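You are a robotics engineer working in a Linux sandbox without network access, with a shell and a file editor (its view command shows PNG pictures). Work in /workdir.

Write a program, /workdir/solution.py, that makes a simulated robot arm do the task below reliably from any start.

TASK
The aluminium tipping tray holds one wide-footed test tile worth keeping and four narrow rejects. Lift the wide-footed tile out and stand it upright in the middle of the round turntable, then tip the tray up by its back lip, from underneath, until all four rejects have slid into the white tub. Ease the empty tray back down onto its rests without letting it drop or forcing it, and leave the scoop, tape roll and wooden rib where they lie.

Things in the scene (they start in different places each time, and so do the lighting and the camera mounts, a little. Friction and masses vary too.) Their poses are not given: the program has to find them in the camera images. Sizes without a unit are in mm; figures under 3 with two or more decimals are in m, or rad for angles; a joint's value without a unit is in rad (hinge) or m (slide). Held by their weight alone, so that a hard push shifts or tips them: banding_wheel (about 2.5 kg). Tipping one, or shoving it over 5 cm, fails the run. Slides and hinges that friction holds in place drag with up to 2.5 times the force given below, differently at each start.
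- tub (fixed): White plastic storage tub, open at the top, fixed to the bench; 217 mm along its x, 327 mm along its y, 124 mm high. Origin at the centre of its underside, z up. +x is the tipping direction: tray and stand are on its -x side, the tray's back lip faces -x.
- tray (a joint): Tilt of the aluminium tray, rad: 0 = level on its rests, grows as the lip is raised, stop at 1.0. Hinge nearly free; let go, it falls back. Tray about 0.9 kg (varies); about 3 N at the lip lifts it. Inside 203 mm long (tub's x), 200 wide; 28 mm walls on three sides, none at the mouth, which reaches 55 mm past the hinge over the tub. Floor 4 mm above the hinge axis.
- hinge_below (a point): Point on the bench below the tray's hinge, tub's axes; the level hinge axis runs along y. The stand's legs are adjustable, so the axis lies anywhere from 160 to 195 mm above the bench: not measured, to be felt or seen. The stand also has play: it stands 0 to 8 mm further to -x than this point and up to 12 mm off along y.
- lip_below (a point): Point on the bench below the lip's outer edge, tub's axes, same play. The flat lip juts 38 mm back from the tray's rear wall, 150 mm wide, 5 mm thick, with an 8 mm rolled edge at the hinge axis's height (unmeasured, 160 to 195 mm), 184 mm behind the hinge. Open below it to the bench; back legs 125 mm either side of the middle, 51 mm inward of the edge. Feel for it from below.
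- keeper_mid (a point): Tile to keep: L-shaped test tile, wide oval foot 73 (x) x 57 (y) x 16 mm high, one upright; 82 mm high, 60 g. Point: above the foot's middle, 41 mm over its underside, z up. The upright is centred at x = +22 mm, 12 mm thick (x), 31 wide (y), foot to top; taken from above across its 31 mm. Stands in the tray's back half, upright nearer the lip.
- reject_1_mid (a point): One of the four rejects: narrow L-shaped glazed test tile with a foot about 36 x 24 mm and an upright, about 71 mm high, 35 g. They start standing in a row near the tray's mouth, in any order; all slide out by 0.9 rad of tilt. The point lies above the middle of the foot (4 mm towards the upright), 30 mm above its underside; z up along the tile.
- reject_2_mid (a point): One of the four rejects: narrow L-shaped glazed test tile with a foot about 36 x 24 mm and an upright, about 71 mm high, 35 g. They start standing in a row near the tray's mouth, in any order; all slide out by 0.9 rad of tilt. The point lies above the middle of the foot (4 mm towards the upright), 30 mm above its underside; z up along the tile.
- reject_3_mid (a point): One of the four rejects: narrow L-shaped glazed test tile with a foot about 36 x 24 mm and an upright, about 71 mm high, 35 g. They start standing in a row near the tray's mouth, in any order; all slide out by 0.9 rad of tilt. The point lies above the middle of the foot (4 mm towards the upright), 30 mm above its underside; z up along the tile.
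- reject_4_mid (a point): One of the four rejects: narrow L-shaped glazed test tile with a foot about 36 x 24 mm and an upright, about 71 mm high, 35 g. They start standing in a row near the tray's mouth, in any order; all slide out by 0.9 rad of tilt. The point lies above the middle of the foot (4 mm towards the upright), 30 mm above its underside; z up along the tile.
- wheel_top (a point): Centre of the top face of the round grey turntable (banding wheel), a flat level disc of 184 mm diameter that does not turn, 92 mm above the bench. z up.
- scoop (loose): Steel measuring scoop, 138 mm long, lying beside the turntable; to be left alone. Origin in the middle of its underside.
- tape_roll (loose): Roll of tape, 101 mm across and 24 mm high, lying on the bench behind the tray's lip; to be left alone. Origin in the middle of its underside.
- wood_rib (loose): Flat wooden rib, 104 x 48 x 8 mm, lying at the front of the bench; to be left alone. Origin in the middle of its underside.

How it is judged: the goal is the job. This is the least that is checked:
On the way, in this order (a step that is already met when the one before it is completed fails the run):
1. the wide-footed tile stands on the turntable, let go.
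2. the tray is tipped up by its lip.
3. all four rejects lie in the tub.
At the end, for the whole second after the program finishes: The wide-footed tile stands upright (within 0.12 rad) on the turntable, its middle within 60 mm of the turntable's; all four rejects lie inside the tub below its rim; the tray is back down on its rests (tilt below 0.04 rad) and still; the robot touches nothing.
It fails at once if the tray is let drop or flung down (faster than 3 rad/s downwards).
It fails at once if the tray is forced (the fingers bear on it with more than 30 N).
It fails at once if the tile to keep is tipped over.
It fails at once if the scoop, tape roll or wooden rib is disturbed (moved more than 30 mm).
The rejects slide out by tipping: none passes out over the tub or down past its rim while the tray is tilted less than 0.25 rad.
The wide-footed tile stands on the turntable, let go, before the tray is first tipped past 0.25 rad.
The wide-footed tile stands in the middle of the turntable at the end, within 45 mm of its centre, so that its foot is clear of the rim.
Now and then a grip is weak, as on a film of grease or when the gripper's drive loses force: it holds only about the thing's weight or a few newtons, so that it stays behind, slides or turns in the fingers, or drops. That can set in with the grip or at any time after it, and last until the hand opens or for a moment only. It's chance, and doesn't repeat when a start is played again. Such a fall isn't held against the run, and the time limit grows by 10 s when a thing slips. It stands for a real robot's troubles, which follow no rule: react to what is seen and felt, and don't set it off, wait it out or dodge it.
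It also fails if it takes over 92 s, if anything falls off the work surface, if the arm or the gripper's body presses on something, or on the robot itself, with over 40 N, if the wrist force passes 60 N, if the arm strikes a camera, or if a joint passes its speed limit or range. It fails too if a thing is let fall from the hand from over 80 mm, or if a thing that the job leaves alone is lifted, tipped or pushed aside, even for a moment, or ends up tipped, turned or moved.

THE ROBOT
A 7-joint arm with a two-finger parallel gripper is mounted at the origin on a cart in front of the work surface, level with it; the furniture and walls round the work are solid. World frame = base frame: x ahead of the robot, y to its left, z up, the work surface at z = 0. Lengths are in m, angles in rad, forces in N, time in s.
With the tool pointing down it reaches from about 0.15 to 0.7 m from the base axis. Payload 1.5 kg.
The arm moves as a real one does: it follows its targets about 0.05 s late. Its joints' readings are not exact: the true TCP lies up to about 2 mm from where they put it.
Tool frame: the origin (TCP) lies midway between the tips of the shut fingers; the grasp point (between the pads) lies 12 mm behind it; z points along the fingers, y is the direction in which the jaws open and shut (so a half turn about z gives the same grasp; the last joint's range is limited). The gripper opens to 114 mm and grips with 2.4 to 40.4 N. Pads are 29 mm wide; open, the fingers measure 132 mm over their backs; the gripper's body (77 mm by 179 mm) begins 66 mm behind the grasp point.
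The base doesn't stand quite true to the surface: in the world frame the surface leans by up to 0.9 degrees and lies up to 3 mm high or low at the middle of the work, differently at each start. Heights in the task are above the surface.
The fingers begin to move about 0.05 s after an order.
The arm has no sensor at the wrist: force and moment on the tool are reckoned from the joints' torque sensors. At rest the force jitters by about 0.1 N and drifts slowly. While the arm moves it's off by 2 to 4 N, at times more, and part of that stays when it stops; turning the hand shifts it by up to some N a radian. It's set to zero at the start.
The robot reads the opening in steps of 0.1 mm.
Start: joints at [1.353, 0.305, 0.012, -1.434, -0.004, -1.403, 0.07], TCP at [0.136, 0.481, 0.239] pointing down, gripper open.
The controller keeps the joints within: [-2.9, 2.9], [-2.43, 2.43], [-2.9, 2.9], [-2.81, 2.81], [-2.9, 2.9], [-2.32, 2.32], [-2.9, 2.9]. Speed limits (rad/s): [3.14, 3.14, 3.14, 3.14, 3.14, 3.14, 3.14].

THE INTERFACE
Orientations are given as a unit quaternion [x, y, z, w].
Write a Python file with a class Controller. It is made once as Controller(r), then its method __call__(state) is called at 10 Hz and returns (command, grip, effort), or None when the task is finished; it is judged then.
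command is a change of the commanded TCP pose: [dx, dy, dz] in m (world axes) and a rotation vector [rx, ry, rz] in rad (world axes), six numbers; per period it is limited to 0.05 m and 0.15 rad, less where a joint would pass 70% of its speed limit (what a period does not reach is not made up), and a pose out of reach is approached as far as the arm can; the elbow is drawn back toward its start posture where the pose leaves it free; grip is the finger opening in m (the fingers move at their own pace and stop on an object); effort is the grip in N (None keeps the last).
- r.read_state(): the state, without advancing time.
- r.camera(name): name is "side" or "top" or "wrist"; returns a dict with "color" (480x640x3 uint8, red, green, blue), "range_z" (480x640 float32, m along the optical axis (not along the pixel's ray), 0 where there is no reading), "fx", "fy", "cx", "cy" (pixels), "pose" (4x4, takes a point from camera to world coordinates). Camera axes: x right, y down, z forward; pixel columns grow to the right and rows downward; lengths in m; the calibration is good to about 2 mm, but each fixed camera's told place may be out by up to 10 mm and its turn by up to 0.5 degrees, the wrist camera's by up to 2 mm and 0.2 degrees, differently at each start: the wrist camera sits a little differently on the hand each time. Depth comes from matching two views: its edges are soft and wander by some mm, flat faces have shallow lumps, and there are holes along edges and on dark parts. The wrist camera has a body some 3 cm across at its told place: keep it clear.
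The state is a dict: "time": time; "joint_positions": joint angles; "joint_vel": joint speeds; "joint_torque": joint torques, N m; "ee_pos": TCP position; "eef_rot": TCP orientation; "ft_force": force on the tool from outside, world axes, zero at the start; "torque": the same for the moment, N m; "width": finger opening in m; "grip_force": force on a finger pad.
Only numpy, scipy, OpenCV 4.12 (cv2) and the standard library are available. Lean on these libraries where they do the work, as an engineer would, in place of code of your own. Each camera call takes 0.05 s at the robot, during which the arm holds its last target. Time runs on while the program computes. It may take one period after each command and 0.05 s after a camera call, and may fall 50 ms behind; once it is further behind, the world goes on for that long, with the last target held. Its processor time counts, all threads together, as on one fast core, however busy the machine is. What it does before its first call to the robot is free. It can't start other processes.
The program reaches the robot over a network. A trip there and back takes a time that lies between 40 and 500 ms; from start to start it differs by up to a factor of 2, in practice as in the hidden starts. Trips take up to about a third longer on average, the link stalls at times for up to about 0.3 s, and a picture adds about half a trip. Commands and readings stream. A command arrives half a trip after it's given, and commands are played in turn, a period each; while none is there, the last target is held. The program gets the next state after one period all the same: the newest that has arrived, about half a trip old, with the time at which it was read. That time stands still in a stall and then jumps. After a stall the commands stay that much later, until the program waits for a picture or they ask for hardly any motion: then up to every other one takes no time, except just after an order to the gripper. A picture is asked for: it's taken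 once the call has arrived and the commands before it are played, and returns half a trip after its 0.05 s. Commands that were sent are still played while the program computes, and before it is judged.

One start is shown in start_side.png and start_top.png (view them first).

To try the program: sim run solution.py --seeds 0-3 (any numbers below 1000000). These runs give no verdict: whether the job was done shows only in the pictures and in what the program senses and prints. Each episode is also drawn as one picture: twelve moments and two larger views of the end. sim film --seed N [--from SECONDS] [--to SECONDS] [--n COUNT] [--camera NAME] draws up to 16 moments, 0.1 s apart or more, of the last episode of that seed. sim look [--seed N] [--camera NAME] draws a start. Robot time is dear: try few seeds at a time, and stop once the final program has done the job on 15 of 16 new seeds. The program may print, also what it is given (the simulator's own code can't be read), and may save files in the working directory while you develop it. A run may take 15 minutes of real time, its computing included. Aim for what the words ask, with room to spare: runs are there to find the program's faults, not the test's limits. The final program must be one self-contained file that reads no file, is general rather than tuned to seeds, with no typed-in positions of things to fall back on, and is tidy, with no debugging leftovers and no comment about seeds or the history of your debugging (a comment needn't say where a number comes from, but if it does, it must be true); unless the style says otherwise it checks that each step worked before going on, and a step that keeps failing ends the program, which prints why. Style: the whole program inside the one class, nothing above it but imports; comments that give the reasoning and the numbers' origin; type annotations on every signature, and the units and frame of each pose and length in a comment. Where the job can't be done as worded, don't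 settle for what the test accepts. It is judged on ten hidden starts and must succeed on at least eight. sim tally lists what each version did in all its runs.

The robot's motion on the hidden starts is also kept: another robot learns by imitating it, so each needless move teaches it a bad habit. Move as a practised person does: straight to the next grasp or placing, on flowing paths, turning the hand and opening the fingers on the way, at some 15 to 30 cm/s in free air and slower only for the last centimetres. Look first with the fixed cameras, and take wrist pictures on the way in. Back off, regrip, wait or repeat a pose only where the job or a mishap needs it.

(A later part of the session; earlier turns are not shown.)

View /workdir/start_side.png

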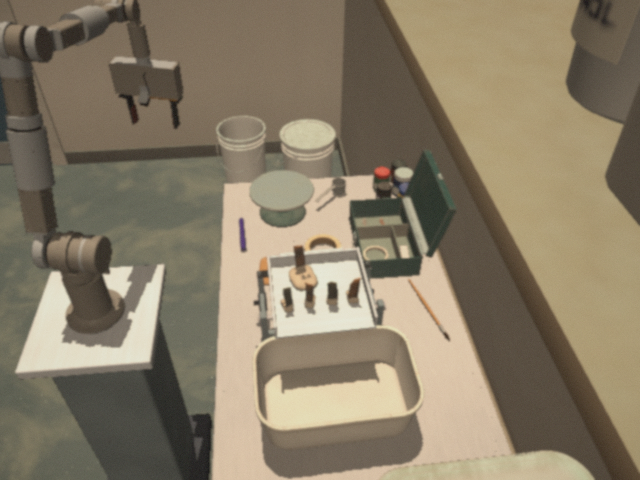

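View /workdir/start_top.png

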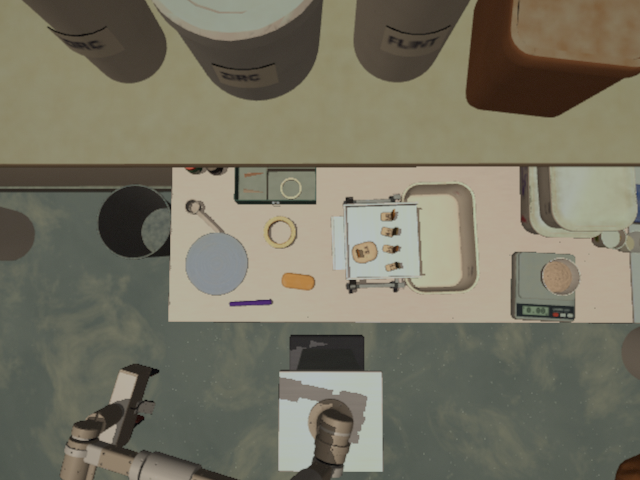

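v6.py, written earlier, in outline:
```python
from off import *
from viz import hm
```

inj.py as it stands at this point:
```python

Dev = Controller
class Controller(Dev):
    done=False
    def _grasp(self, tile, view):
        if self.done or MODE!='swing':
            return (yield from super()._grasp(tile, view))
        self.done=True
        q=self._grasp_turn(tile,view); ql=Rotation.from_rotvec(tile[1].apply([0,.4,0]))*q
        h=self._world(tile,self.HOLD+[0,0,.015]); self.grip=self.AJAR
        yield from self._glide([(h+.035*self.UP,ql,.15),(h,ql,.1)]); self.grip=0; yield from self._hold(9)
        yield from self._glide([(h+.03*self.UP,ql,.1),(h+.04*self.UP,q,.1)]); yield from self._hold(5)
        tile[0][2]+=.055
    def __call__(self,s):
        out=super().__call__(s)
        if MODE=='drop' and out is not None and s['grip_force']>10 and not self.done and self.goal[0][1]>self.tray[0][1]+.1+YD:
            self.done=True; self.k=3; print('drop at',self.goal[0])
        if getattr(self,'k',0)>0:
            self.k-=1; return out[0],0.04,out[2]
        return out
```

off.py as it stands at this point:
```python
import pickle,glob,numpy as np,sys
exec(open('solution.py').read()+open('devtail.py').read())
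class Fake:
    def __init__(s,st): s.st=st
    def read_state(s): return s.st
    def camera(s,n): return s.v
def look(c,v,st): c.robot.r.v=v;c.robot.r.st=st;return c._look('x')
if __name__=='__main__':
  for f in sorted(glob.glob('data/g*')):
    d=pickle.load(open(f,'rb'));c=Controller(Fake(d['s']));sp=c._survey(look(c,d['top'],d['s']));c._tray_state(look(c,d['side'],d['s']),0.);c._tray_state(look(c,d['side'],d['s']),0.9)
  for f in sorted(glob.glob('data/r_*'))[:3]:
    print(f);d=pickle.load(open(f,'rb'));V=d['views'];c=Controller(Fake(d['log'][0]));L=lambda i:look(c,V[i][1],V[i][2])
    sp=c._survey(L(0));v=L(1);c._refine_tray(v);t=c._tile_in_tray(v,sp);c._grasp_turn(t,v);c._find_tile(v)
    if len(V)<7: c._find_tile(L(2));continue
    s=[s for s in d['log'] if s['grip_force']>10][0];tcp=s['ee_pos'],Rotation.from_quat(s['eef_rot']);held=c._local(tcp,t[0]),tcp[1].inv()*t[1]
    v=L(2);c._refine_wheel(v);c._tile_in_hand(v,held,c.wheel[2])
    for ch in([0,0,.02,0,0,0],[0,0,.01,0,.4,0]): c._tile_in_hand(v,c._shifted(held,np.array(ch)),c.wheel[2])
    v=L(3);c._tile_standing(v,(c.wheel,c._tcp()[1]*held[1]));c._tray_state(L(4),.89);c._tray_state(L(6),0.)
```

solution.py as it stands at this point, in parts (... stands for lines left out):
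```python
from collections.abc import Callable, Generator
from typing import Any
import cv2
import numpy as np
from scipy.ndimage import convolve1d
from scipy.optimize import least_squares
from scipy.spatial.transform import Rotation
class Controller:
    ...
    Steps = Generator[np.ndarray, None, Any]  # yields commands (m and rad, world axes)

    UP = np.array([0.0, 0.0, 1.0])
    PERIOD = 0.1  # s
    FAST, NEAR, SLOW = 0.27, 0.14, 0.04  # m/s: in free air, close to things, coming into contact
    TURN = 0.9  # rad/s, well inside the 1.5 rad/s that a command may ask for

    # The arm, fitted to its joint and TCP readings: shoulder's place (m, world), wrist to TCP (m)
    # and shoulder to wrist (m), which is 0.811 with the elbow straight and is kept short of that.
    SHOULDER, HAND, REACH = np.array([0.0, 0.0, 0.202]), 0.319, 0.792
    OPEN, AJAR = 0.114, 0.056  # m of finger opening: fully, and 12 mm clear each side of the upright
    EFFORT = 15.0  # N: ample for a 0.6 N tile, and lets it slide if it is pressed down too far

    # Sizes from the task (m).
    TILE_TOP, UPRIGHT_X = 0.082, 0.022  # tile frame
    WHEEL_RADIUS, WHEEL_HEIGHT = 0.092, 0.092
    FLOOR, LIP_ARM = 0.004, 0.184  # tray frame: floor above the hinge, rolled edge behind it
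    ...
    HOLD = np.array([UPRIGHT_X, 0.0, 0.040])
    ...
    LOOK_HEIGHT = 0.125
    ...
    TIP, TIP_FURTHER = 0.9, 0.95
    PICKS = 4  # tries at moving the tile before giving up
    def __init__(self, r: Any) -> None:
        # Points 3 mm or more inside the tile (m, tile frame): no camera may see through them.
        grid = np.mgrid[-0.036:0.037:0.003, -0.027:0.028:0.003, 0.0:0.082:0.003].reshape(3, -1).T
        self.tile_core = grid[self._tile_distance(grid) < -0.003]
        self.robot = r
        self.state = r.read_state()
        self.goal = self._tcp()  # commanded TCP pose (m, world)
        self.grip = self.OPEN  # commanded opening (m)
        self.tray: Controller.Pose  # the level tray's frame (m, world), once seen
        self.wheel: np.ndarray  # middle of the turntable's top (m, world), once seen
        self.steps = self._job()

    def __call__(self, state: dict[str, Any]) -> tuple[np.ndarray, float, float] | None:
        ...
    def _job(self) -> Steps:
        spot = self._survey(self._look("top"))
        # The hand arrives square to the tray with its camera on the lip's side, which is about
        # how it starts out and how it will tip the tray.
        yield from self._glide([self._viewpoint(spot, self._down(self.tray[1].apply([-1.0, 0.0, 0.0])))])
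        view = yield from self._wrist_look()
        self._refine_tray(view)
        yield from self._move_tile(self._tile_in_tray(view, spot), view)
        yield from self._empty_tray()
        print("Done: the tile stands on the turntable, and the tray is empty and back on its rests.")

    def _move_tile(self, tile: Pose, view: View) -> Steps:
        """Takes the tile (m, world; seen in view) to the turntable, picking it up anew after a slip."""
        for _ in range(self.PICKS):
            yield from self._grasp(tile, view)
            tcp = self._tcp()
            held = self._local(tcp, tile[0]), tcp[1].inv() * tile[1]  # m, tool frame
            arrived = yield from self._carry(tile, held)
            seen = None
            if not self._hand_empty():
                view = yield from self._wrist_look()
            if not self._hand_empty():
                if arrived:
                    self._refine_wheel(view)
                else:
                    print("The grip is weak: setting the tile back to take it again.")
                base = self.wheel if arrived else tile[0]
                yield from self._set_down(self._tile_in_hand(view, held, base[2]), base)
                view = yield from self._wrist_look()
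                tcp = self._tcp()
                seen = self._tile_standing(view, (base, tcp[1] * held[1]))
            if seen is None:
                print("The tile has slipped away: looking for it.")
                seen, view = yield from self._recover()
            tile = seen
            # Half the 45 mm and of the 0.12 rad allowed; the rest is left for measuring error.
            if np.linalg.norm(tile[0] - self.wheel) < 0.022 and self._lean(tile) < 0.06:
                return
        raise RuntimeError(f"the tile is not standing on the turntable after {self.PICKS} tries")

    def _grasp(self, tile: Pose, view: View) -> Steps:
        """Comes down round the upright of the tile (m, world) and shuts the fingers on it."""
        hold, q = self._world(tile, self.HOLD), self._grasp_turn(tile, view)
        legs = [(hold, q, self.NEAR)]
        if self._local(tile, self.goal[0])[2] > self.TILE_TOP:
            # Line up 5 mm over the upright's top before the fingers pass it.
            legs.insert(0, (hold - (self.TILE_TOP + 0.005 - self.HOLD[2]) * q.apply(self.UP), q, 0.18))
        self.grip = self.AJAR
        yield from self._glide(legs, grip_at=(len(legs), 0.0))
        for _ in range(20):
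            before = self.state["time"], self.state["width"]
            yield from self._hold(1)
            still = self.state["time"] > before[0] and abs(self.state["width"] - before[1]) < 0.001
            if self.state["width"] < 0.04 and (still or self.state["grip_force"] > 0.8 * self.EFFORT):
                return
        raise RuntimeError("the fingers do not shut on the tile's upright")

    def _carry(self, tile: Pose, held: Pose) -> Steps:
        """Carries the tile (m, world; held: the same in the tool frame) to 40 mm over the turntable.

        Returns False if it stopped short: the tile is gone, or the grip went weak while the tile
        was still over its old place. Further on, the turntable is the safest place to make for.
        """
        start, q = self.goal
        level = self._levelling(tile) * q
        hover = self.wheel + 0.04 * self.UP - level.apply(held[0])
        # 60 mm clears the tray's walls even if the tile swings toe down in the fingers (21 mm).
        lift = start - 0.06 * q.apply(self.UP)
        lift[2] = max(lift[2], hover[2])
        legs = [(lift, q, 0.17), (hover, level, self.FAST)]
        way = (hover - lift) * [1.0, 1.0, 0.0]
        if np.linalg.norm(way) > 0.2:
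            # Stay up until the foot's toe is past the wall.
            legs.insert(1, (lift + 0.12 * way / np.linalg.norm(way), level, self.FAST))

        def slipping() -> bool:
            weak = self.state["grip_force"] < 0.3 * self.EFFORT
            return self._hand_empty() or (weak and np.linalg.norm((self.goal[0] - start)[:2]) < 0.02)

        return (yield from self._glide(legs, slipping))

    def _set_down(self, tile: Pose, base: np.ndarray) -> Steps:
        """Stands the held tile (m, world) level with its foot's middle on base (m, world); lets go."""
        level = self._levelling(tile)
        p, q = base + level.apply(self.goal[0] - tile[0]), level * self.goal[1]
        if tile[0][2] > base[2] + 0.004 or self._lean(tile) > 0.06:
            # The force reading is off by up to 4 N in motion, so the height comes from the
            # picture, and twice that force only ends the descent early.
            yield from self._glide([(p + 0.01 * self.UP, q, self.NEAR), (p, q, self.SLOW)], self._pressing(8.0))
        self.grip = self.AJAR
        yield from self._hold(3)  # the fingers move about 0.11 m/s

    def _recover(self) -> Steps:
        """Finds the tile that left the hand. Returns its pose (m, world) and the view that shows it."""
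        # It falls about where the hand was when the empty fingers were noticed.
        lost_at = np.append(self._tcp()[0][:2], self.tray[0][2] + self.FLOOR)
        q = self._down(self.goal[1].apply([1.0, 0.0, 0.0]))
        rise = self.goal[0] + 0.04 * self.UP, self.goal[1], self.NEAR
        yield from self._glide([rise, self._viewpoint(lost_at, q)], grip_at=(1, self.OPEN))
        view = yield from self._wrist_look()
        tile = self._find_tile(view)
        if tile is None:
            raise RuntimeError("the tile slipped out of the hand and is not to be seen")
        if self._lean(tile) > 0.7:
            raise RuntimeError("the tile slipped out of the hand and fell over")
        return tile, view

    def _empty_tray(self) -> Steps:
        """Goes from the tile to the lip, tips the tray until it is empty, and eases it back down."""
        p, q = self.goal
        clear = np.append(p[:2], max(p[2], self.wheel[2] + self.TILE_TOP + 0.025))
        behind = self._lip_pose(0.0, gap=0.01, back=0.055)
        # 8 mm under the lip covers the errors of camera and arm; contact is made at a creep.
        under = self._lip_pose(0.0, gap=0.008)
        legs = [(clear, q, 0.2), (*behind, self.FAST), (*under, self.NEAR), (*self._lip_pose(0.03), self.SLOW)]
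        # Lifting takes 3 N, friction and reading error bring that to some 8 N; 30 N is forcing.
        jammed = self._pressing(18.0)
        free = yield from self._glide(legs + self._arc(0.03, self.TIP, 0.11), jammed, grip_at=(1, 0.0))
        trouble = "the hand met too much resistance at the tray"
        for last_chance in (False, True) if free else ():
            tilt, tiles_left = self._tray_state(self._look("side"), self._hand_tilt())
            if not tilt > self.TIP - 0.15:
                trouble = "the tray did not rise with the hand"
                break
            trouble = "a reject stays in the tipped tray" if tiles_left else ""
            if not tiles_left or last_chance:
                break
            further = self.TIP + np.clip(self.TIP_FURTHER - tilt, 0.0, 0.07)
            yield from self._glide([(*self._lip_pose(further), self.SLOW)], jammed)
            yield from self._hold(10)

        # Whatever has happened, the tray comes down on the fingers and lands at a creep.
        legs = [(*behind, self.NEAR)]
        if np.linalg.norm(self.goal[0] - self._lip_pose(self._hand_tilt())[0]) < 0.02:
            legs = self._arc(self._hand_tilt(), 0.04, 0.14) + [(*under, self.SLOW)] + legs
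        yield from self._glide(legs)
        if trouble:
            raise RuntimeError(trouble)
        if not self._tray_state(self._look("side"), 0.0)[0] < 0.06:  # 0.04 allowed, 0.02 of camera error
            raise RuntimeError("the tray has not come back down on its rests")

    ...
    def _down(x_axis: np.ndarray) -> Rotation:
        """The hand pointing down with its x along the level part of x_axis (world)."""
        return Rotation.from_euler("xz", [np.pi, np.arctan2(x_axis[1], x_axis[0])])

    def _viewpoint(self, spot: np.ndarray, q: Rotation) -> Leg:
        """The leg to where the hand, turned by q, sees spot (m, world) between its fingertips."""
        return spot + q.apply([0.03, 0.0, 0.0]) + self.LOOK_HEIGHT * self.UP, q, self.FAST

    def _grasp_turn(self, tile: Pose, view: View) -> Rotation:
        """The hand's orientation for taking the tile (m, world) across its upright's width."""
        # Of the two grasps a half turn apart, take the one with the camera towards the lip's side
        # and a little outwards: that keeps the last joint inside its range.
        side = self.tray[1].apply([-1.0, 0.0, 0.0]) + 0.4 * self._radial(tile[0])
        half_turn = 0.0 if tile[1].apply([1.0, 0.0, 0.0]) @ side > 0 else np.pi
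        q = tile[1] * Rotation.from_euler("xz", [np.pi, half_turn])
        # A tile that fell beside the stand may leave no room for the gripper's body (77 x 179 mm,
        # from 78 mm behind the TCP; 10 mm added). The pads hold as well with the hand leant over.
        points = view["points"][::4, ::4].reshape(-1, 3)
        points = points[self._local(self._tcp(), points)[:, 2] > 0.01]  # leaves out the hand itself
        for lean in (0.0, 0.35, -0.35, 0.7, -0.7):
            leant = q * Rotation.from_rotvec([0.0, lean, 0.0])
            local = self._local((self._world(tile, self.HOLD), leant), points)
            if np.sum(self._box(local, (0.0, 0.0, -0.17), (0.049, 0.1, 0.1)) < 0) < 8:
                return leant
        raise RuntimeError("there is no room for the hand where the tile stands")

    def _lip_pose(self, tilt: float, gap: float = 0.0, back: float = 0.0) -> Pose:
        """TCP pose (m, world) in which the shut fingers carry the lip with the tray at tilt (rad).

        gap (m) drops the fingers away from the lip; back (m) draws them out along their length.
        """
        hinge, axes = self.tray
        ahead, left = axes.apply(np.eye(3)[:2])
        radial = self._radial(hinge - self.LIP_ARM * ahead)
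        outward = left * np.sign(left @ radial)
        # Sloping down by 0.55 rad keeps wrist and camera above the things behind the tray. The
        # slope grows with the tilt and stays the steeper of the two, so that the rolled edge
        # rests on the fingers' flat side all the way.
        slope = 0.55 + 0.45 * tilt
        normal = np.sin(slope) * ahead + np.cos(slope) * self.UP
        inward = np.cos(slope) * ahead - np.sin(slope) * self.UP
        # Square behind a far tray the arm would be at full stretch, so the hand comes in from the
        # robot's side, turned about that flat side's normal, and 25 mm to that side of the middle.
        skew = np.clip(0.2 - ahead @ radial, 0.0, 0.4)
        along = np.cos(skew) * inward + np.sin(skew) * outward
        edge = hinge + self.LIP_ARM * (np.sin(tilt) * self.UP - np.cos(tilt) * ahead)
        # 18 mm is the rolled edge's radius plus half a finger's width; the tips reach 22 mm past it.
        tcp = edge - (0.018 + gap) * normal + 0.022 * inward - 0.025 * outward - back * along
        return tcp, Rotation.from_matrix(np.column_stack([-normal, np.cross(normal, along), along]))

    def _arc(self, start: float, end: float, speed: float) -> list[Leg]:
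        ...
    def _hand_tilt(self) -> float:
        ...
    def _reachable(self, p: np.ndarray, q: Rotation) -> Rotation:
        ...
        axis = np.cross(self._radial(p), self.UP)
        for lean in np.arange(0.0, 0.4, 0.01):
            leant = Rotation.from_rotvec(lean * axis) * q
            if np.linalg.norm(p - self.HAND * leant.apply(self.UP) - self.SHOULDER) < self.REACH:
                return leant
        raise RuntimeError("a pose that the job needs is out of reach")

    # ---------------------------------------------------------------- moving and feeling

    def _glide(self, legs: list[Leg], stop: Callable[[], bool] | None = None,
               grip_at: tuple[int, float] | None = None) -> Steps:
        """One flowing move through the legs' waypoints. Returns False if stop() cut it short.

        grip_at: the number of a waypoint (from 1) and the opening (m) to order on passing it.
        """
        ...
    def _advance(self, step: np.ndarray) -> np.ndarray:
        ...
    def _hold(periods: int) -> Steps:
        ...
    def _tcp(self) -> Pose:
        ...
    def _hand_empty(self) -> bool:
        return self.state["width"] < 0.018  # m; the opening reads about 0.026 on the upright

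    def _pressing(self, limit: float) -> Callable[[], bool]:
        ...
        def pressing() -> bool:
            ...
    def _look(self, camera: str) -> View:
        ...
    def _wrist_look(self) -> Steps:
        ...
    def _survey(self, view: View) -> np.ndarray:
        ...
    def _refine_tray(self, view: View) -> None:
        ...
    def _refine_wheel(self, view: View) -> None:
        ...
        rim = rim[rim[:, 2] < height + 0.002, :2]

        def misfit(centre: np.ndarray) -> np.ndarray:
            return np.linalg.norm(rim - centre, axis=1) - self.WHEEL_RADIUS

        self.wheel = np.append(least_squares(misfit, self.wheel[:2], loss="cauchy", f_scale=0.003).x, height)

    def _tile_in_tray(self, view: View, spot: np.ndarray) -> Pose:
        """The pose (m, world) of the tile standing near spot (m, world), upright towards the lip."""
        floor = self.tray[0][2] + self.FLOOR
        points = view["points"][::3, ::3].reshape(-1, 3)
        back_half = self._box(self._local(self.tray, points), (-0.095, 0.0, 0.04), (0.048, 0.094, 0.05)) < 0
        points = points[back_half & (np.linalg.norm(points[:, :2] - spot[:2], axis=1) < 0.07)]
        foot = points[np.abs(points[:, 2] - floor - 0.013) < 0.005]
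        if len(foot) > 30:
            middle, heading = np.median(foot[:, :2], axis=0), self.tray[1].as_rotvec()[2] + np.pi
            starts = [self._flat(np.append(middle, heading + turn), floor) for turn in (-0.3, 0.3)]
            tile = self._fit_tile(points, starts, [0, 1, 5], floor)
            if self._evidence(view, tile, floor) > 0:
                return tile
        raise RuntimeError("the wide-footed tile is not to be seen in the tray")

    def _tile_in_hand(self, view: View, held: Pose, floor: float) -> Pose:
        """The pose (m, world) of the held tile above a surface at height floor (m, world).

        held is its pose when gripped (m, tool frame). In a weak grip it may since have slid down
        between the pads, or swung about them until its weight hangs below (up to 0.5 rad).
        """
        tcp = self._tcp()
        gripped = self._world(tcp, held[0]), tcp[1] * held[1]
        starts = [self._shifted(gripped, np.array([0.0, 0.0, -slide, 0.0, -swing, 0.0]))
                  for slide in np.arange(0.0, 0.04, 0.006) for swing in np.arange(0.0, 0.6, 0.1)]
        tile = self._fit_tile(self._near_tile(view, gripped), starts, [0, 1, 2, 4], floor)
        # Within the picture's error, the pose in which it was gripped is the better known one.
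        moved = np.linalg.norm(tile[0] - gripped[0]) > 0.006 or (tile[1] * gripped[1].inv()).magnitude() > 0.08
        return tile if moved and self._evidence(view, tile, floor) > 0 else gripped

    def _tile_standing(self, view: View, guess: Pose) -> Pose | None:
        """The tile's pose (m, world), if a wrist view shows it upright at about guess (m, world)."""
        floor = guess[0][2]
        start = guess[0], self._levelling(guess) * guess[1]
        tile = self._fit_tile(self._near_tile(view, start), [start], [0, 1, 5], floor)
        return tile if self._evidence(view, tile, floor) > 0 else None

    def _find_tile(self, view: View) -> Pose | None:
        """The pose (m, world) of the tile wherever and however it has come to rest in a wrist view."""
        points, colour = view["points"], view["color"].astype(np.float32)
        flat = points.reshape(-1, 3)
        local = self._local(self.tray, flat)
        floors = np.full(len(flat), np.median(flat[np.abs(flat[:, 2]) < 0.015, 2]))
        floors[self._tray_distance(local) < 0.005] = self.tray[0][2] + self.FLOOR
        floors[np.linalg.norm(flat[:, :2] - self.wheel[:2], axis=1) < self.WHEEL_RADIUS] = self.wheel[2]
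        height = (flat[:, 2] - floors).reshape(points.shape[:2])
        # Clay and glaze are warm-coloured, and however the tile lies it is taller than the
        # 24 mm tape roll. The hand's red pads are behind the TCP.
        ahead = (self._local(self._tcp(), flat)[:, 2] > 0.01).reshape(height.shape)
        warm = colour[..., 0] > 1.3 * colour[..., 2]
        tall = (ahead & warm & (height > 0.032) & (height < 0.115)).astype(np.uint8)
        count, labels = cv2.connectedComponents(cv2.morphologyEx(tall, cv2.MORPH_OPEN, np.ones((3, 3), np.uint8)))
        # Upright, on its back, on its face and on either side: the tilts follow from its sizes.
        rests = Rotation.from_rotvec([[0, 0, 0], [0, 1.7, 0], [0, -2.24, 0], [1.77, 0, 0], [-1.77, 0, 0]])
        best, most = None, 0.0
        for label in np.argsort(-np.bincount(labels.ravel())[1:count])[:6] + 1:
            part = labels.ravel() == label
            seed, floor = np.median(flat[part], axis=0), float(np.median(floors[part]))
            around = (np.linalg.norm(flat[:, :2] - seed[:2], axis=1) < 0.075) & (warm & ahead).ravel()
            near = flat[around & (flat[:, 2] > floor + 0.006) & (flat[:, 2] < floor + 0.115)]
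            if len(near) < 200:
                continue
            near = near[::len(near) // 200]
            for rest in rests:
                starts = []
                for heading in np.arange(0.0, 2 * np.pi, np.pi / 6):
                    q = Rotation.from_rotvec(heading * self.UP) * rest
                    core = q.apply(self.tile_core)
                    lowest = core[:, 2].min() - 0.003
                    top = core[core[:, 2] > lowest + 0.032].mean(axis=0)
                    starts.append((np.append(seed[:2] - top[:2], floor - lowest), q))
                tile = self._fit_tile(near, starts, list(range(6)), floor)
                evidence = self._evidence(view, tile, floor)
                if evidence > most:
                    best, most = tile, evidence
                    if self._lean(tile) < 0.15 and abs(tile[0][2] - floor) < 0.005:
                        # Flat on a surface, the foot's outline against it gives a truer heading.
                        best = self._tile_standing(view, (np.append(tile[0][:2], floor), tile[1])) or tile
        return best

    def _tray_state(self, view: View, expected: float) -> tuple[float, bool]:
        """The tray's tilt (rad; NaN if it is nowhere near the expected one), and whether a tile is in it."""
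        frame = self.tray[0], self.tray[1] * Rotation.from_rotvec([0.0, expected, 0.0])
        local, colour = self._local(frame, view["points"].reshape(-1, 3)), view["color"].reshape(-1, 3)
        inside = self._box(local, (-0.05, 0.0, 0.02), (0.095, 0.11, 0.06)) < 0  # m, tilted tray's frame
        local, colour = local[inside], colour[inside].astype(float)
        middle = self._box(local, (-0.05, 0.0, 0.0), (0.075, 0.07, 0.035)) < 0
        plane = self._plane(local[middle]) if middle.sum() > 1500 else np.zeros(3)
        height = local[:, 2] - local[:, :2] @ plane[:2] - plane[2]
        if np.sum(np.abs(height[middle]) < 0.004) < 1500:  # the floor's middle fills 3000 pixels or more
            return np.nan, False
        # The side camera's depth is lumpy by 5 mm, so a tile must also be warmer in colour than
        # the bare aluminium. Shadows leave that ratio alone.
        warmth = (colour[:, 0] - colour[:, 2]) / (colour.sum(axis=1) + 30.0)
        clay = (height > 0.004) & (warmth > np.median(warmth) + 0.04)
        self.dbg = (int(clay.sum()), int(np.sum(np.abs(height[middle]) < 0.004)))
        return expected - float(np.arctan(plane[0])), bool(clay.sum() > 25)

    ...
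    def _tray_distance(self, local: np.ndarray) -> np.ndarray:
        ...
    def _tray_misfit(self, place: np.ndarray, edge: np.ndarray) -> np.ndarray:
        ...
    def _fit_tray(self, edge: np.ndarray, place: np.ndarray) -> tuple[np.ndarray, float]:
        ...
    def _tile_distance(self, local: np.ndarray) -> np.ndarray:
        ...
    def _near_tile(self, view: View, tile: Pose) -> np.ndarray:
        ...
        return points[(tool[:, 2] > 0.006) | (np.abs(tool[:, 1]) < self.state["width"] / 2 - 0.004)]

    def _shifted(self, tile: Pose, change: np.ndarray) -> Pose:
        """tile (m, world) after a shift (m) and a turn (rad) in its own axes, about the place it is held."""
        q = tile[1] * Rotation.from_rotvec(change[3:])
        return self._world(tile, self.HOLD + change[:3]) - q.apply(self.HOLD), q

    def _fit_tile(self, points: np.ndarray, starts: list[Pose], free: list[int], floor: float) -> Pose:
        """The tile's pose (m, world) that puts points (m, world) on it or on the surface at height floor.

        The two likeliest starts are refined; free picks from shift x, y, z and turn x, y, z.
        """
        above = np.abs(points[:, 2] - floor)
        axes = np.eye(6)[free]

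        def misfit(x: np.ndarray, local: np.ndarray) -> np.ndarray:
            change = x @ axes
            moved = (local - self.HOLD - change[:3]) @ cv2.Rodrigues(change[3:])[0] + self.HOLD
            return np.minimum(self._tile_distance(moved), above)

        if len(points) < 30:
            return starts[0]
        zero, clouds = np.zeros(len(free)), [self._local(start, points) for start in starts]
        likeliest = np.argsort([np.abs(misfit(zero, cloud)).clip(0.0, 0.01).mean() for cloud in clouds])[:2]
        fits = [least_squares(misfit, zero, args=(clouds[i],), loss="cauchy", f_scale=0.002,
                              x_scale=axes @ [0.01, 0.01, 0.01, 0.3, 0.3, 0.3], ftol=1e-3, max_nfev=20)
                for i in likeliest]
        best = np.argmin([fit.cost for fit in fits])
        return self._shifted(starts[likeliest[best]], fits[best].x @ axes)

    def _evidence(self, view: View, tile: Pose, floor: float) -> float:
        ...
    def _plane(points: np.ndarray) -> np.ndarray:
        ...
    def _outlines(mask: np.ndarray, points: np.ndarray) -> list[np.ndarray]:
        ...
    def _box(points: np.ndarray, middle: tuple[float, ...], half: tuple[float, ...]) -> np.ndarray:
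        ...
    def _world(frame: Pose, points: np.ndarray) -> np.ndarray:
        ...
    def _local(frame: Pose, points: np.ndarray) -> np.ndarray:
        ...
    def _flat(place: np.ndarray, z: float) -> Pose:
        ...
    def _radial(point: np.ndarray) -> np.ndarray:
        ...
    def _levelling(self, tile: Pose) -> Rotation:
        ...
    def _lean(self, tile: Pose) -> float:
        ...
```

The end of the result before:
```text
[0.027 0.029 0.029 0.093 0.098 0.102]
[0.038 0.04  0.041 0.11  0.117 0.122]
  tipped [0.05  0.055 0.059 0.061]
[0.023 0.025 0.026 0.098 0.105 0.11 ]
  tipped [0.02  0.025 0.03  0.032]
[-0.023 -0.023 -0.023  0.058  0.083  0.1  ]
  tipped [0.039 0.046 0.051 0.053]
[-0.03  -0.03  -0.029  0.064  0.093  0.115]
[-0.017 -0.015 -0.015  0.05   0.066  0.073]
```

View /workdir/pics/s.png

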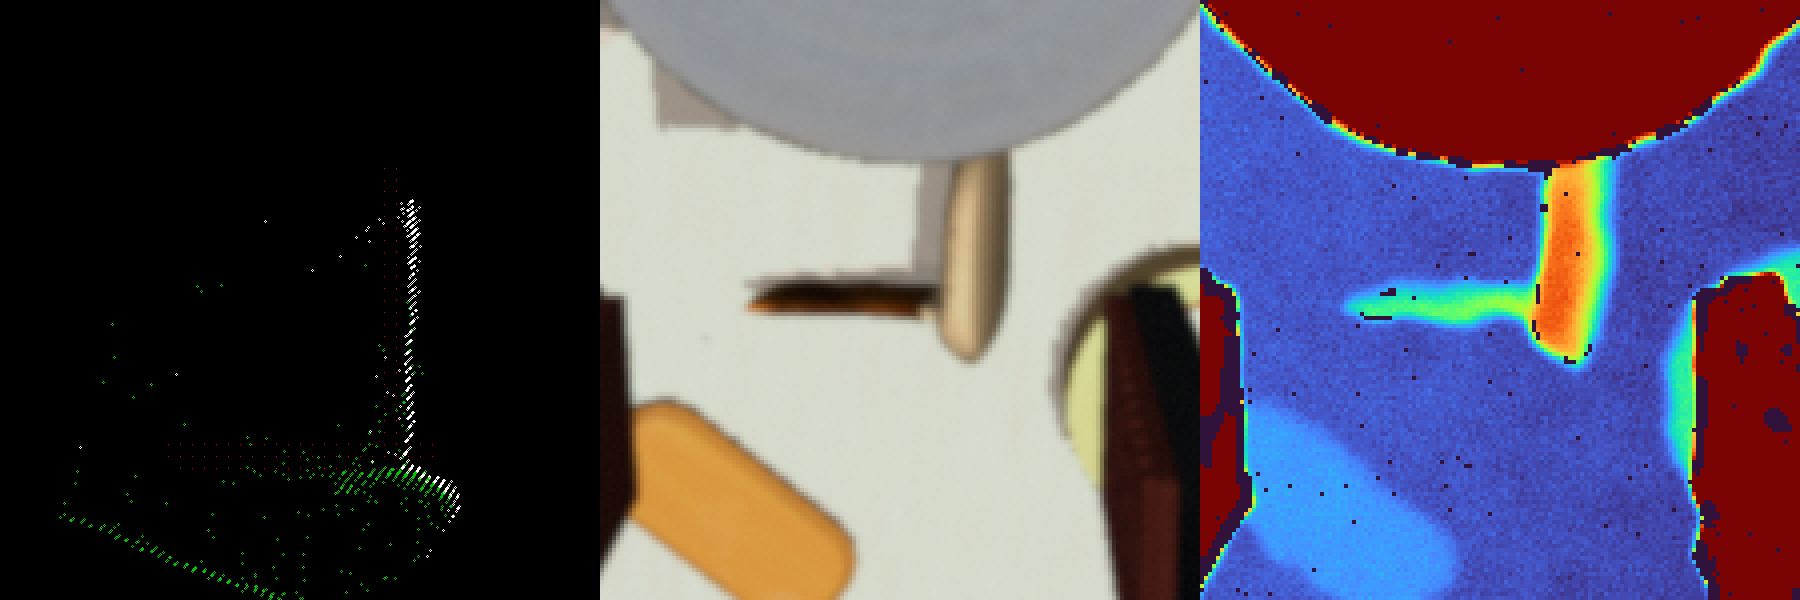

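```bash
cd /workdir; python3 - <<'E'
s=open('solution.py').read()
def rep(a,b):
    global s
    assert s.count(a)==1,a
    s=s.replace(a,b)
def between(a,b,new):
    global s
    i=s.index(a);j=s.index(b,i);s=s[:i]+new+s[j:]
rep('''    # The arm, fitted to its joint and TCP readings: shoulder's place (m, world), wrist to TCP (m)
    # and shoulder to wrist (m), which is 0.811 with the elbow straight and is kept short of that.
    SHOULDER, HAND, REACH = np.array([0.0, 0.0, 0.202]), 0.319, 0.792
''','''    # The arm, fitted to its joint and TCP readings.
    SHOULDER = np.array([0.0, 0.0, 0.202])  # m, world
    UPPER_ARM, FOREARM, HAND = 0.438, 0.372, 0.319  # m: shoulder, elbow, wrist, TCP
    REACH = 0.792  # m from shoulder to wrist: leaves the elbow bent by 0.4 rad
''')
rep('''        self.tray: Controller.Pose''','''        self.gripped_width = 0.0  # opening (m) at which the fingers last came to rest on the tile
        self.tray: Controller.Pose''')
between("    def _grasp(self","    def _carry(",'''    def _grasp(self, tile: Pose, view: View) -> Steps:
        """Comes down round the upright of the tile (m, world) and shuts the fingers on it."""
        hold, q = self._grasp_pose(tile, view)
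        legs = [(hold, q, self.NEAR)]
        if np.linalg.norm(hold - self.goal[0]) > 0.047:
            # Line up before the fingers pass the upright, whose top is 42 mm above the hold.
            far = np.linalg.norm(hold - self.goal[0]) > 0.15
            legs.insert(0, (hold - 0.047 * q.apply(self.UP), q, self.FAST if far else 0.18))
        self.grip = self.AJAR
        yield from self._glide(legs, grip_at=(len(legs), 0.0))
        for _ in range(20):
            before = self.state["time"], self.state["width"]
            yield from self._hold(1)
            still = self.state["time"] > before[0] and abs(self.state["width"] - before[1]) < 0.001
            if self.state["width"] < 0.04 and (still or self.state["grip_force"] > 0.8 * self.EFFORT):
                self.gripped_width = self.state["width"]
                return
        raise RuntimeError("the fingers do not shut on the tile's upright")

''')
between("        start, q = self.goal\n        level = self._levelling(tile) * q","    def _set_down(",'''        start, q = self.goal
        standing = self._lean(tile) < 0.15
        level = self._levelling(tile) * q
        if not standing:
            # A fallen tile is righted on the way, the hand coming round to its usual heading.
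            level = self._down(self._camera_side(self.wheel)) * self._down(level.apply([1.0, 0.0, 0.0])).inv() * level
        hover = self.wheel + 0.04 * self.UP - level.apply(held[0])
        # 60 mm clears the tray's walls even if the tile swings toe down in the fingers (21 mm).
        lift = start - 0.06 * q.apply(self.UP)
        lift[2] = max(start[2] + 0.06, hover[2])
        legs = [(lift, q, 0.17), (hover, level, self.FAST)]
        way = (hover - lift) * [1.0, 1.0, 0.0]
        if np.linalg.norm(way) > 0.2 and standing:
            # Stay up until the foot's toe is past the wall.
            legs.insert(1, (lift + 0.12 * way / np.linalg.norm(way), level, self.FAST))
        # A tile that fell by the turntable is first drawn out from under its rim.
        offsets = self._world(tile, self.tile_core)[:, :2] - self.wheel[:2]
        nearest = offsets[np.argmin(np.linalg.norm(offsets, axis=1))]
        overlap = self.WHEEL_RADIUS + 0.015 - np.linalg.norm(nearest)
        if overlap > 0 and tile[0][2] < self.wheel[2] - 0.02:
            out = overlap * self._radial(nearest)
            legs[:1] = [(start + out + 0.012 * self.UP, q, 0.08), (np.append((start + out)[:2], lift[2]), q, 0.17)]

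        def slipping() -> bool:
            weak = standing and self.state["grip_force"] < 0.3 * self.EFFORT
            return self._hand_empty() or (weak and np.linalg.norm((self.goal[0] - start)[:2]) < 0.02)

        return (yield from self._glide(legs, slipping))

''')
between("        # It falls about where the hand was","    def _empty_tray(",'''        # It falls about where the hand was when the empty fingers were noticed, but may bounce;
        # each further picture also shows what the fingers hid in the one before.
        lost_at = np.append(self._tcp()[0][:2], self.tray[0][2] + self.FLOOR)
        q = self._down(self._camera_side(lost_at))
        legs = [(self.goal[0] + 0.04 * self.UP, self.goal[1], self.NEAR)]
        for shift in (-0.04, -0.16, 0.08):  # m along the tool's x
            legs.append(self._viewpoint(lost_at + q.apply([shift, 0.0, 0.0]), q))
            yield from self._glide(legs, grip_at=(1, self.OPEN))
            view = yield from self._wrist_look()
            tile = self._find_tile(view, lost_at)
            if tile is not None:
                return tile, view
            legs = []
        raise RuntimeError("the tile slipped out of the hand and is not to be seen")

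''')
between("    def _grasp_turn(","    def _lip_pose(",'''    def _camera_side(self, point: np.ndarray) -> np.ndarray:
        """The heading (world) for the tool's x at point (m, world): away from the tub and a little
        outwards. Within a quarter turn of this the last joint stays inside its range."""
        return self.tray[1].apply([-1.0, 0.0, 0.0]) + 0.4 * self._radial(point)

    def _grasp_pose(self, tile: Pose, view: View) -> Pose:
        """The TCP's pose (m, world) for taking the tile (m, world) by its upright.

        That is from above, across the width. A fallen tile is taken across the width or thickness,
        whichever is level, with the hand leant so that pick and placing share the righting turn.
        """
        # Obstacles: all that is seen except the hand, the tile, what it rests on and soft edges.
        floor = self._world(tile, self.tile_core)[:, 2].min() - 0.003
        sharp = cv2.morphologyEx(view["range_z"], cv2.MORPH_GRADIENT, np.ones((3, 3), np.uint8)) < 0.008
        points = view["points"][::3, ::3][sharp[::3, ::3]]
        points = points[(self._local(self._tcp(), points)[:, 2] > 0.01) & (points[:, 2] > floor + 0.006)]
        points = points[self._tile_distance(self._local(tile, points)) > 0.008]
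        # Middles and half sizes (m, tool frame) of fingers, body, camera and wrist, with some room.
        parts = [((0.0, 0.0, -0.037), (0.018, 0.042, 0.04)), ((0.0, 0.0, -0.14), (0.049, 0.1, 0.07)),
                 ((0.073, 0.016, -0.164), (0.03, 0.03, 0.03)), ((0.0, 0.0, -0.28), (0.055, 0.055, 0.09))]

        on_side = abs(tile[1].apply([0.0, 1.0, 0.0])[2]) > 0.7
        options = []
        for spin in np.array([0.0, np.pi]) + (np.pi / 2 if on_side else 0.0):
            for lean in np.linspace(-1.2, 1.2, 13):
                q = tile[1] * Rotation.from_euler("YZX", [0.0, spin, np.pi]) * Rotation.from_rotvec([0.0, lean, 0.0])
                slant = np.arccos(np.clip(-q.apply(self.UP)[2], -1.0, 1.0))
                if slant < 1.1 and q.apply([1.0, 0.0, 0.0]) @ self._camera_side(tile[0]) > 0:
                    options.append((slant ** 2 + 0.7 * lean ** 2, len(options), q))
        for _, _, q in sorted(options):
            hold = self._world(tile, self.HOLD)
            # The lower corner of a finger, 14.5 mm from its middle, stays 4 mm off the surface.
            hold[2] = max(hold[2], floor + 0.004 + 0.0145 * abs(q.apply([1.0, 0.0, 0.0])[2]))
            local = self._local((hold, q), points)
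            if self._wrist_bend(hold, q) < 2.2 and sum(np.sum(self._box(local, *part) < 0) for part in parts) < 5:
                return hold, q
        raise RuntimeError("there is no room for the hand where the tile has come to rest")

''')
rep('''    # ---------------------------------------------------------------- moving and feeling
''','''    def _wrist_bend(self, p: np.ndarray, q: Rotation) -> float:
        """The angle (rad; 2.32 at most) between forearm and hand for the TCP pose p, q (m, world), elbow up."""
        span = p - self.HAND * q.apply(self.UP) - self.SHOULDER
        length = np.linalg.norm(span)
        at_wrist = np.arccos(min(1.0, (self.FOREARM ** 2 + length ** 2 - self.UPPER_ARM ** 2) / (2 * self.FOREARM * length)))
        rise = np.arcsin(span[2] / length) - at_wrist
        return float(np.arccos((np.cos(rise) * self._radial(span) + np.sin(rise) * self.UP) @ q.apply(self.UP)))

    # ---------------------------------------------------------------- moving and feeling
''')
rep('''        return self.state["width"] < 0.018  # m; the opening reads about 0.026 on the upright''',
'''        """Whether the fingers have shut well past where they rested on the tile, or met."""
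        return self.state["width"] < max(0.003, 0.6 * self.gripped_width)''')
between("        starts = [self._shifted(gripped","        # Within the picture's",'''        jaws = int(np.argmax(np.abs(held[1].inv().apply([0.0, 1.0, 0.0]))))  # the tile's axis along them
        starts = [self._shifted(gripped, np.append(-slide * self.UP, swing * np.eye(3)[jaws]))
                  for slide in np.arange(0.0, 0.04, 0.006) for swing in np.arange(-0.6, 0.61, 0.15)]
        tile = self._fit_tile(view, self._near_tile(view, gripped), starts, [0, 1, 2, 3 + jaws], floor)
''')
rep("self._fit_tile(points, starts, [0, 1, 5]","self._fit_tile(view, points, starts, [0, 1, 5]")
rep("self._fit_tile(self._near_tile(view, start)","self._fit_tile(view, self._near_tile(view, start)")
rep("self._fit_tile(near,","self._fit_tile(view, near,")
between("    def _find_tile(","        count, labels",'''    def _find_tile(self, view: View, lost_at: np.ndarray) -> Pose | None:
        """The tile's pose (m, world), however it has come to rest within 0.2 m of lost_at (m, world)."""
        flat, colour = view["points"].reshape(-1, 3), view["color"].reshape(-1, 3)
        floors = np.full(len(flat), np.median(flat[np.abs(flat[:, 2]) < 0.015, 2]))
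        for over, level in ((self._tray_distance(self._local(self.tray, flat)) < 0.005, self.tray[0][2] + self.FLOOR),
                            (np.linalg.norm((flat - self.wheel)[:, :2], axis=1) < self.WHEEL_RADIUS, self.wheel[2])):
            floors[over & (flat[:, 2] > level - 0.01)] = level
        height = flat[:, 2] - floors
        # Clay and glaze are warm-coloured (as are the hand's pads, but they are behind the TCP),
        # and however the tile lies it is taller than the 24 mm tape roll.
        likely = (colour[:, 0] > 1.2 * colour[:, 2]) & (self._local(self._tcp(), flat)[:, 2] > 0.01)
        likely &= (height > 0.006) & (height < 0.115) & (np.linalg.norm((flat - lost_at)[:, :2], axis=1) < 0.2)
        tall = (likely & (height > 0.032)).reshape(view["range_z"].shape).astype(np.uint8)
''')
between("            around = (np","            if len(near)",'''            near = flat[likely & (floors == floor) & (np.linalg.norm((flat - seed)[:, :2], axis=1) < 0.075)]
''')
rep("float(np.median(floors[part]))","floors[part].max()")
between("        # The side camera's depth is lumpy","        self.dbg = (int",'''        # Between the walls, whose middle is taken from this picture, a tile stands out from the
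        # depth's 5 mm lumps and is warmer in colour than the bare aluminium.
        across = local[:, 1] - np.percentile(local[np.abs(height) < 0.004, 1], [2, 98]).mean()
        warmth = (colour[:, 0] - colour[:, 2]) / (colour.sum(axis=1) + 30.0)
        clay = (np.abs(across) < 0.088) & (local[:, 0] > -0.12) & (height > 0.007) & (warmth > np.median(warmth) + 0.04)
''')
rep("(0.095, 0.11, 0.06)) < 0","(0.095, 0.125, 0.06)) < 0")
s=s.replace("< 1500","< 1000").replace("> 1500","> 1000").replace("fills 3000 pixels or more","fills about 3000 pixels")
between("    def _fit_tile(","        if len(points) < 30",'''    def _fit_tile(self, view: View, points: np.ndarray, starts: list[Pose], free: list[int], floor: float) -> Pose:
        """The tile's pose (m, world) that puts a view's points (m, world) on it or on the surface at
        height floor (m). The two likeliest starts are refined; free picks from shift x, y, z, turn x, y, z.
        """
        above = np.abs(points[:, 2] - floor)
        axes = np.eye(6)[free]
        # A point cannot lie on a far side: 6 mm nearer the camera it must be outside the tile.
        sight = view["pose"][:3, 3] - points
        probes = np.vstack([points, points + 0.006 * sight / np.linalg.norm(sight, axis=1, keepdims=True)])

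        def misfit(x: np.ndarray, local: np.ndarray) -> np.ndarray:
            change = x @ axes
            moved = (local - self.HOLD - change[:3]) @ cv2.Rodrigues(change[3:])[0] + self.HOLD
            at, nearer = self._tile_distance(moved).reshape(2, -1)
            return np.where(nearer < -np.abs(at), nearer, np.minimum(at, above))

''')
rep("[self._local(start, points) for start in starts]","[self._local(start, probes) for start in starts]")
rep("        axes = np.eye(6)[free]\n","        axes = np.eye(6)[free]\n")
open('solution.py','w').write(s)
E
sed -i 's/_grasp_turn/_grasp_pose/' devtail.py off.py; sed -i 's/q=self._grasp_turn(tile,view)/q=self._grasp_pose(tile,view)[1]/' inj.py
sed -i 's/c._find_tile(v)/c._find_tile(v,t[0])/; s/c._find_tile(L(2))/c._find_tile(L(2),t[0])/' off.py
cat > v7.py <<'E'
from v6 import *
d,c,L=load('315.228');x=[x for x in d['calls'] if x[0]=='_tile_in_hand'][0];c._tile_in_hand(L(2),*x[2]);c._tray_state(L(4),.9);c._tray_state(L(5),0.)
for k in('335.698','335.228'):
    d,c,L=load(k);x=[x for x in d['calls'] if x[0]=='_tile_in_tray'][0];c._grasp_pose(x[3],L(1))
    v=L(2);t=c._find_tile(v,c._tcp()[0])
    if t: print(t[1].as_matrix().round(2));p,q=c._grasp_pose(t,v);print(q.as_matrix().round(2))
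E
export OPENBLAS_NUM_THREADS=1; python3 off.py | cut -c1-150 | grep -v survey; python3 v7.py
```

```text
0.0 _tray_state 0.03s (0.0283, True) (932, 2016)
0.0 _tray_state 0.03s (nan, False) ()
0.0 _tray_state 0.03s (0.0382, True) (826, 2205)
0.0 _tray_state 0.03s (nan, False) ()
0.0 _tray_state 0.03s (0.0217, True) (999, 1323)
0.0 _tray_state 0.03s (nan, False) ()
0.0 _tray_state 0.03s (0.0197, True) (796, 2172)
0.0 _tray_state 0.03s (nan, False) ()
data/r_1799214874.608_1271.pkl
4.0 _refine_tray 0.01s None ()
4.0 _tile_in_tray 0.06s ([0.663, -0.1308, 0.1888], [0.0, 0.0, 0.948]) ((24.3, 0.068),)
4.0 _grasp_pose 0.01s ([0.6758, -0.1129, 0.2288], [2.795, 1.434, 0.0]) ()
4.0 _tile_standing 0.01s ([0.6629, -0.1306, 0.1888], [-0.0, 0.0, 0.972]) ((25.8, 0.08), (24.2, 0.069))
4.0 _find_tile 1.05s ([0.6629, -0.1306, 0.1888], [-0.0, 0.0, 0.972]) ((16.8, 0.276), (12.1, 0.515), (9.7, 0.566), (10.7, 0.658), (14.7, 0.243), (17.5,
8.0 _tile_standing 0.02s ([0.6623, -0.1319, 0.1888], [-0.0, 0.0, 1.043]) ((23.6, 0.058), (22.1, 0.068))
8.0 _find_tile 0.25s ([0.6623, -0.1319, 0.1888], [-0.0, 0.0, 1.043]) ((15.3, 0.259), (10.1, 0.395), (11.3, 0.332), (10.9, 0.478))
data/r_1799214878.029_1272.pkl
3.3 _refine_tray 0.01s None ()
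3.3 _tile_in_tray 0.06s ([0.4803, -0.0375, 0.193], [0.0, 0.0, 1.682]) ((25.3, 0.06),)
3.3 _grasp_pose 0.00s ([0.4778, -0.0156, 0.233], [2.095, 2.341, 0.0]) ()
3.3 _tile_standing 0.02s ([0.48, -0.0374, 0.193], [0.0, 0.0, 1.673]) ((26.6, 0.07), (25.3, 0.061))
3.3 _find_tile 1.20s ([0.48, -0.0374, 0.193], [0.0, 0.0, 1.673]) ((13.9, 0.685), (10.3, 0.648), (10.1, 0.468), (8.1, 0.595), (4.3, 0.229), (2.4, 0.32)
7.9 _refine_wheel 0.01s None ()
7.9 _tile_in_hand 0.08s ([0.4695, 0.3383, 0.1322], [0.003, 0.002, 1.683]) ()
7.9 _tile_in_hand 0.05s ([0.4722, 0.3381, 0.1333], [0.002, 0.003, 1.683]) ((17.8, 0.026),)
7.9 _tile_in_hand 0.05s ([0.4723, 0.3381, 0.1333], [0.002, 0.003, 1.683]) ((17.8, 0.026),)
9.5 _tile_standing 0.03s ([0.4745, 0.3384, 0.0932], [-0.0, -0.0, 1.695]) ((22.3, 0.06),)
14.0 _tray_state 0.03s (0.8981, False) (0, 3863)
17.0 _tray_state 0.03s (0.0121, False) (0, 2850)
data/r_1799214878.467_1275.pkl
3.7 _refine_tray 0.02s None ()
3.7 _tile_in_tray 0.04s ([0.6056, -0.1158, 0.1677], [0.0, 0.0, 1.058]) ((25.3, 0.049),)
3.7 _grasp_pose 0.00s ([0.6164, -0.0966, 0.2077], [2.712, 1.585, 0.0]) ()
3.7 _tile_standing 0.02s ([0.6055, -0.1156, 0.1677], [-0.0, -0.0, 1.062]) ((26.1, 0.048), (25.0, 0.047))
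3.7 _find_tile 1.00s ([0.6055, -0.1156, 0.1677], [-0.0, -0.0, 1.062]) ((15.7, 0.251), (7.2, 0.491), (10.6, 0.5), (9.1, 0.546), (12.7, 0.257), (16.8, 0
8.4 _refine_wheel 0.01s None ()
8.4 _tile_in_hand 0.08s ([0.4913, 0.3442, 0.1316], [-0.0, -0.003, 1.057]) ()
8.4 _tile_in_hand 0.05s ([0.4918, 0.3444, 0.1325], [0.004, -0.011, 1.057]) ((17.5, 0.026),)
8.4 _tile_in_hand 0.06s ([0.4918, 0.3443, 0.1325], [0.004, -0.011, 1.057]) ((17.5, 0.026),)
9.9 _tile_standing 0.04s ([0.4745, 0.3404, 0.0939], [0.0, -0.0, 1.065]) ((22.2, 0.078),)
14.5 _tray_state 0.03s (0.9183, False) (0, 4362)
17.3 _tray_state 0.03s (0.0132, False) (0, 3252)
10.6 _tile_in_hand 0.11s ([0.4826, 0.3691, 0.1116], [0.252, -0.319, 1.323]) ((23.2, 0.032),)
16.6 _tray_state 0.03s (0.9089, False) (0, 4360)
19.2 _tray_state 0.03s (0.0076, False) (0, 3040)
3.7 _grasp_pose 0.01s ([0.5428, -0.0795, 0.2312], [2.114, 2.324, 0.0]) ()
8.5 _find_tile 0.23s ([0.515, 0.2066, 0.0361], [1.259, -1.493, -0.912]) ((14.6, 0.383), (11.8, 0.405), (10.1, 0.685), (15.9, 0.156), (9.8, 0.503))
[[-0.02 -0.27 -0.96]
 [-0.98  0.19 -0.03]
 [ 0.19  0.94 -0.27]]
Traceback (most recent call last):
  File "/workdir/v7.py", line 6, in <module>
    if t: print(t[1].as_matrix().round(2));p,q=c._grasp_pose(t,v);print(q.as_matrix().round(2))
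                                               ~~~~~~~~~~~~~^^^^^
  File "<string>", line 751, in g
  File "<string>", line 284, in _grasp_pose
RuntimeError: there is no room for the hand where the tile has come to rest
```

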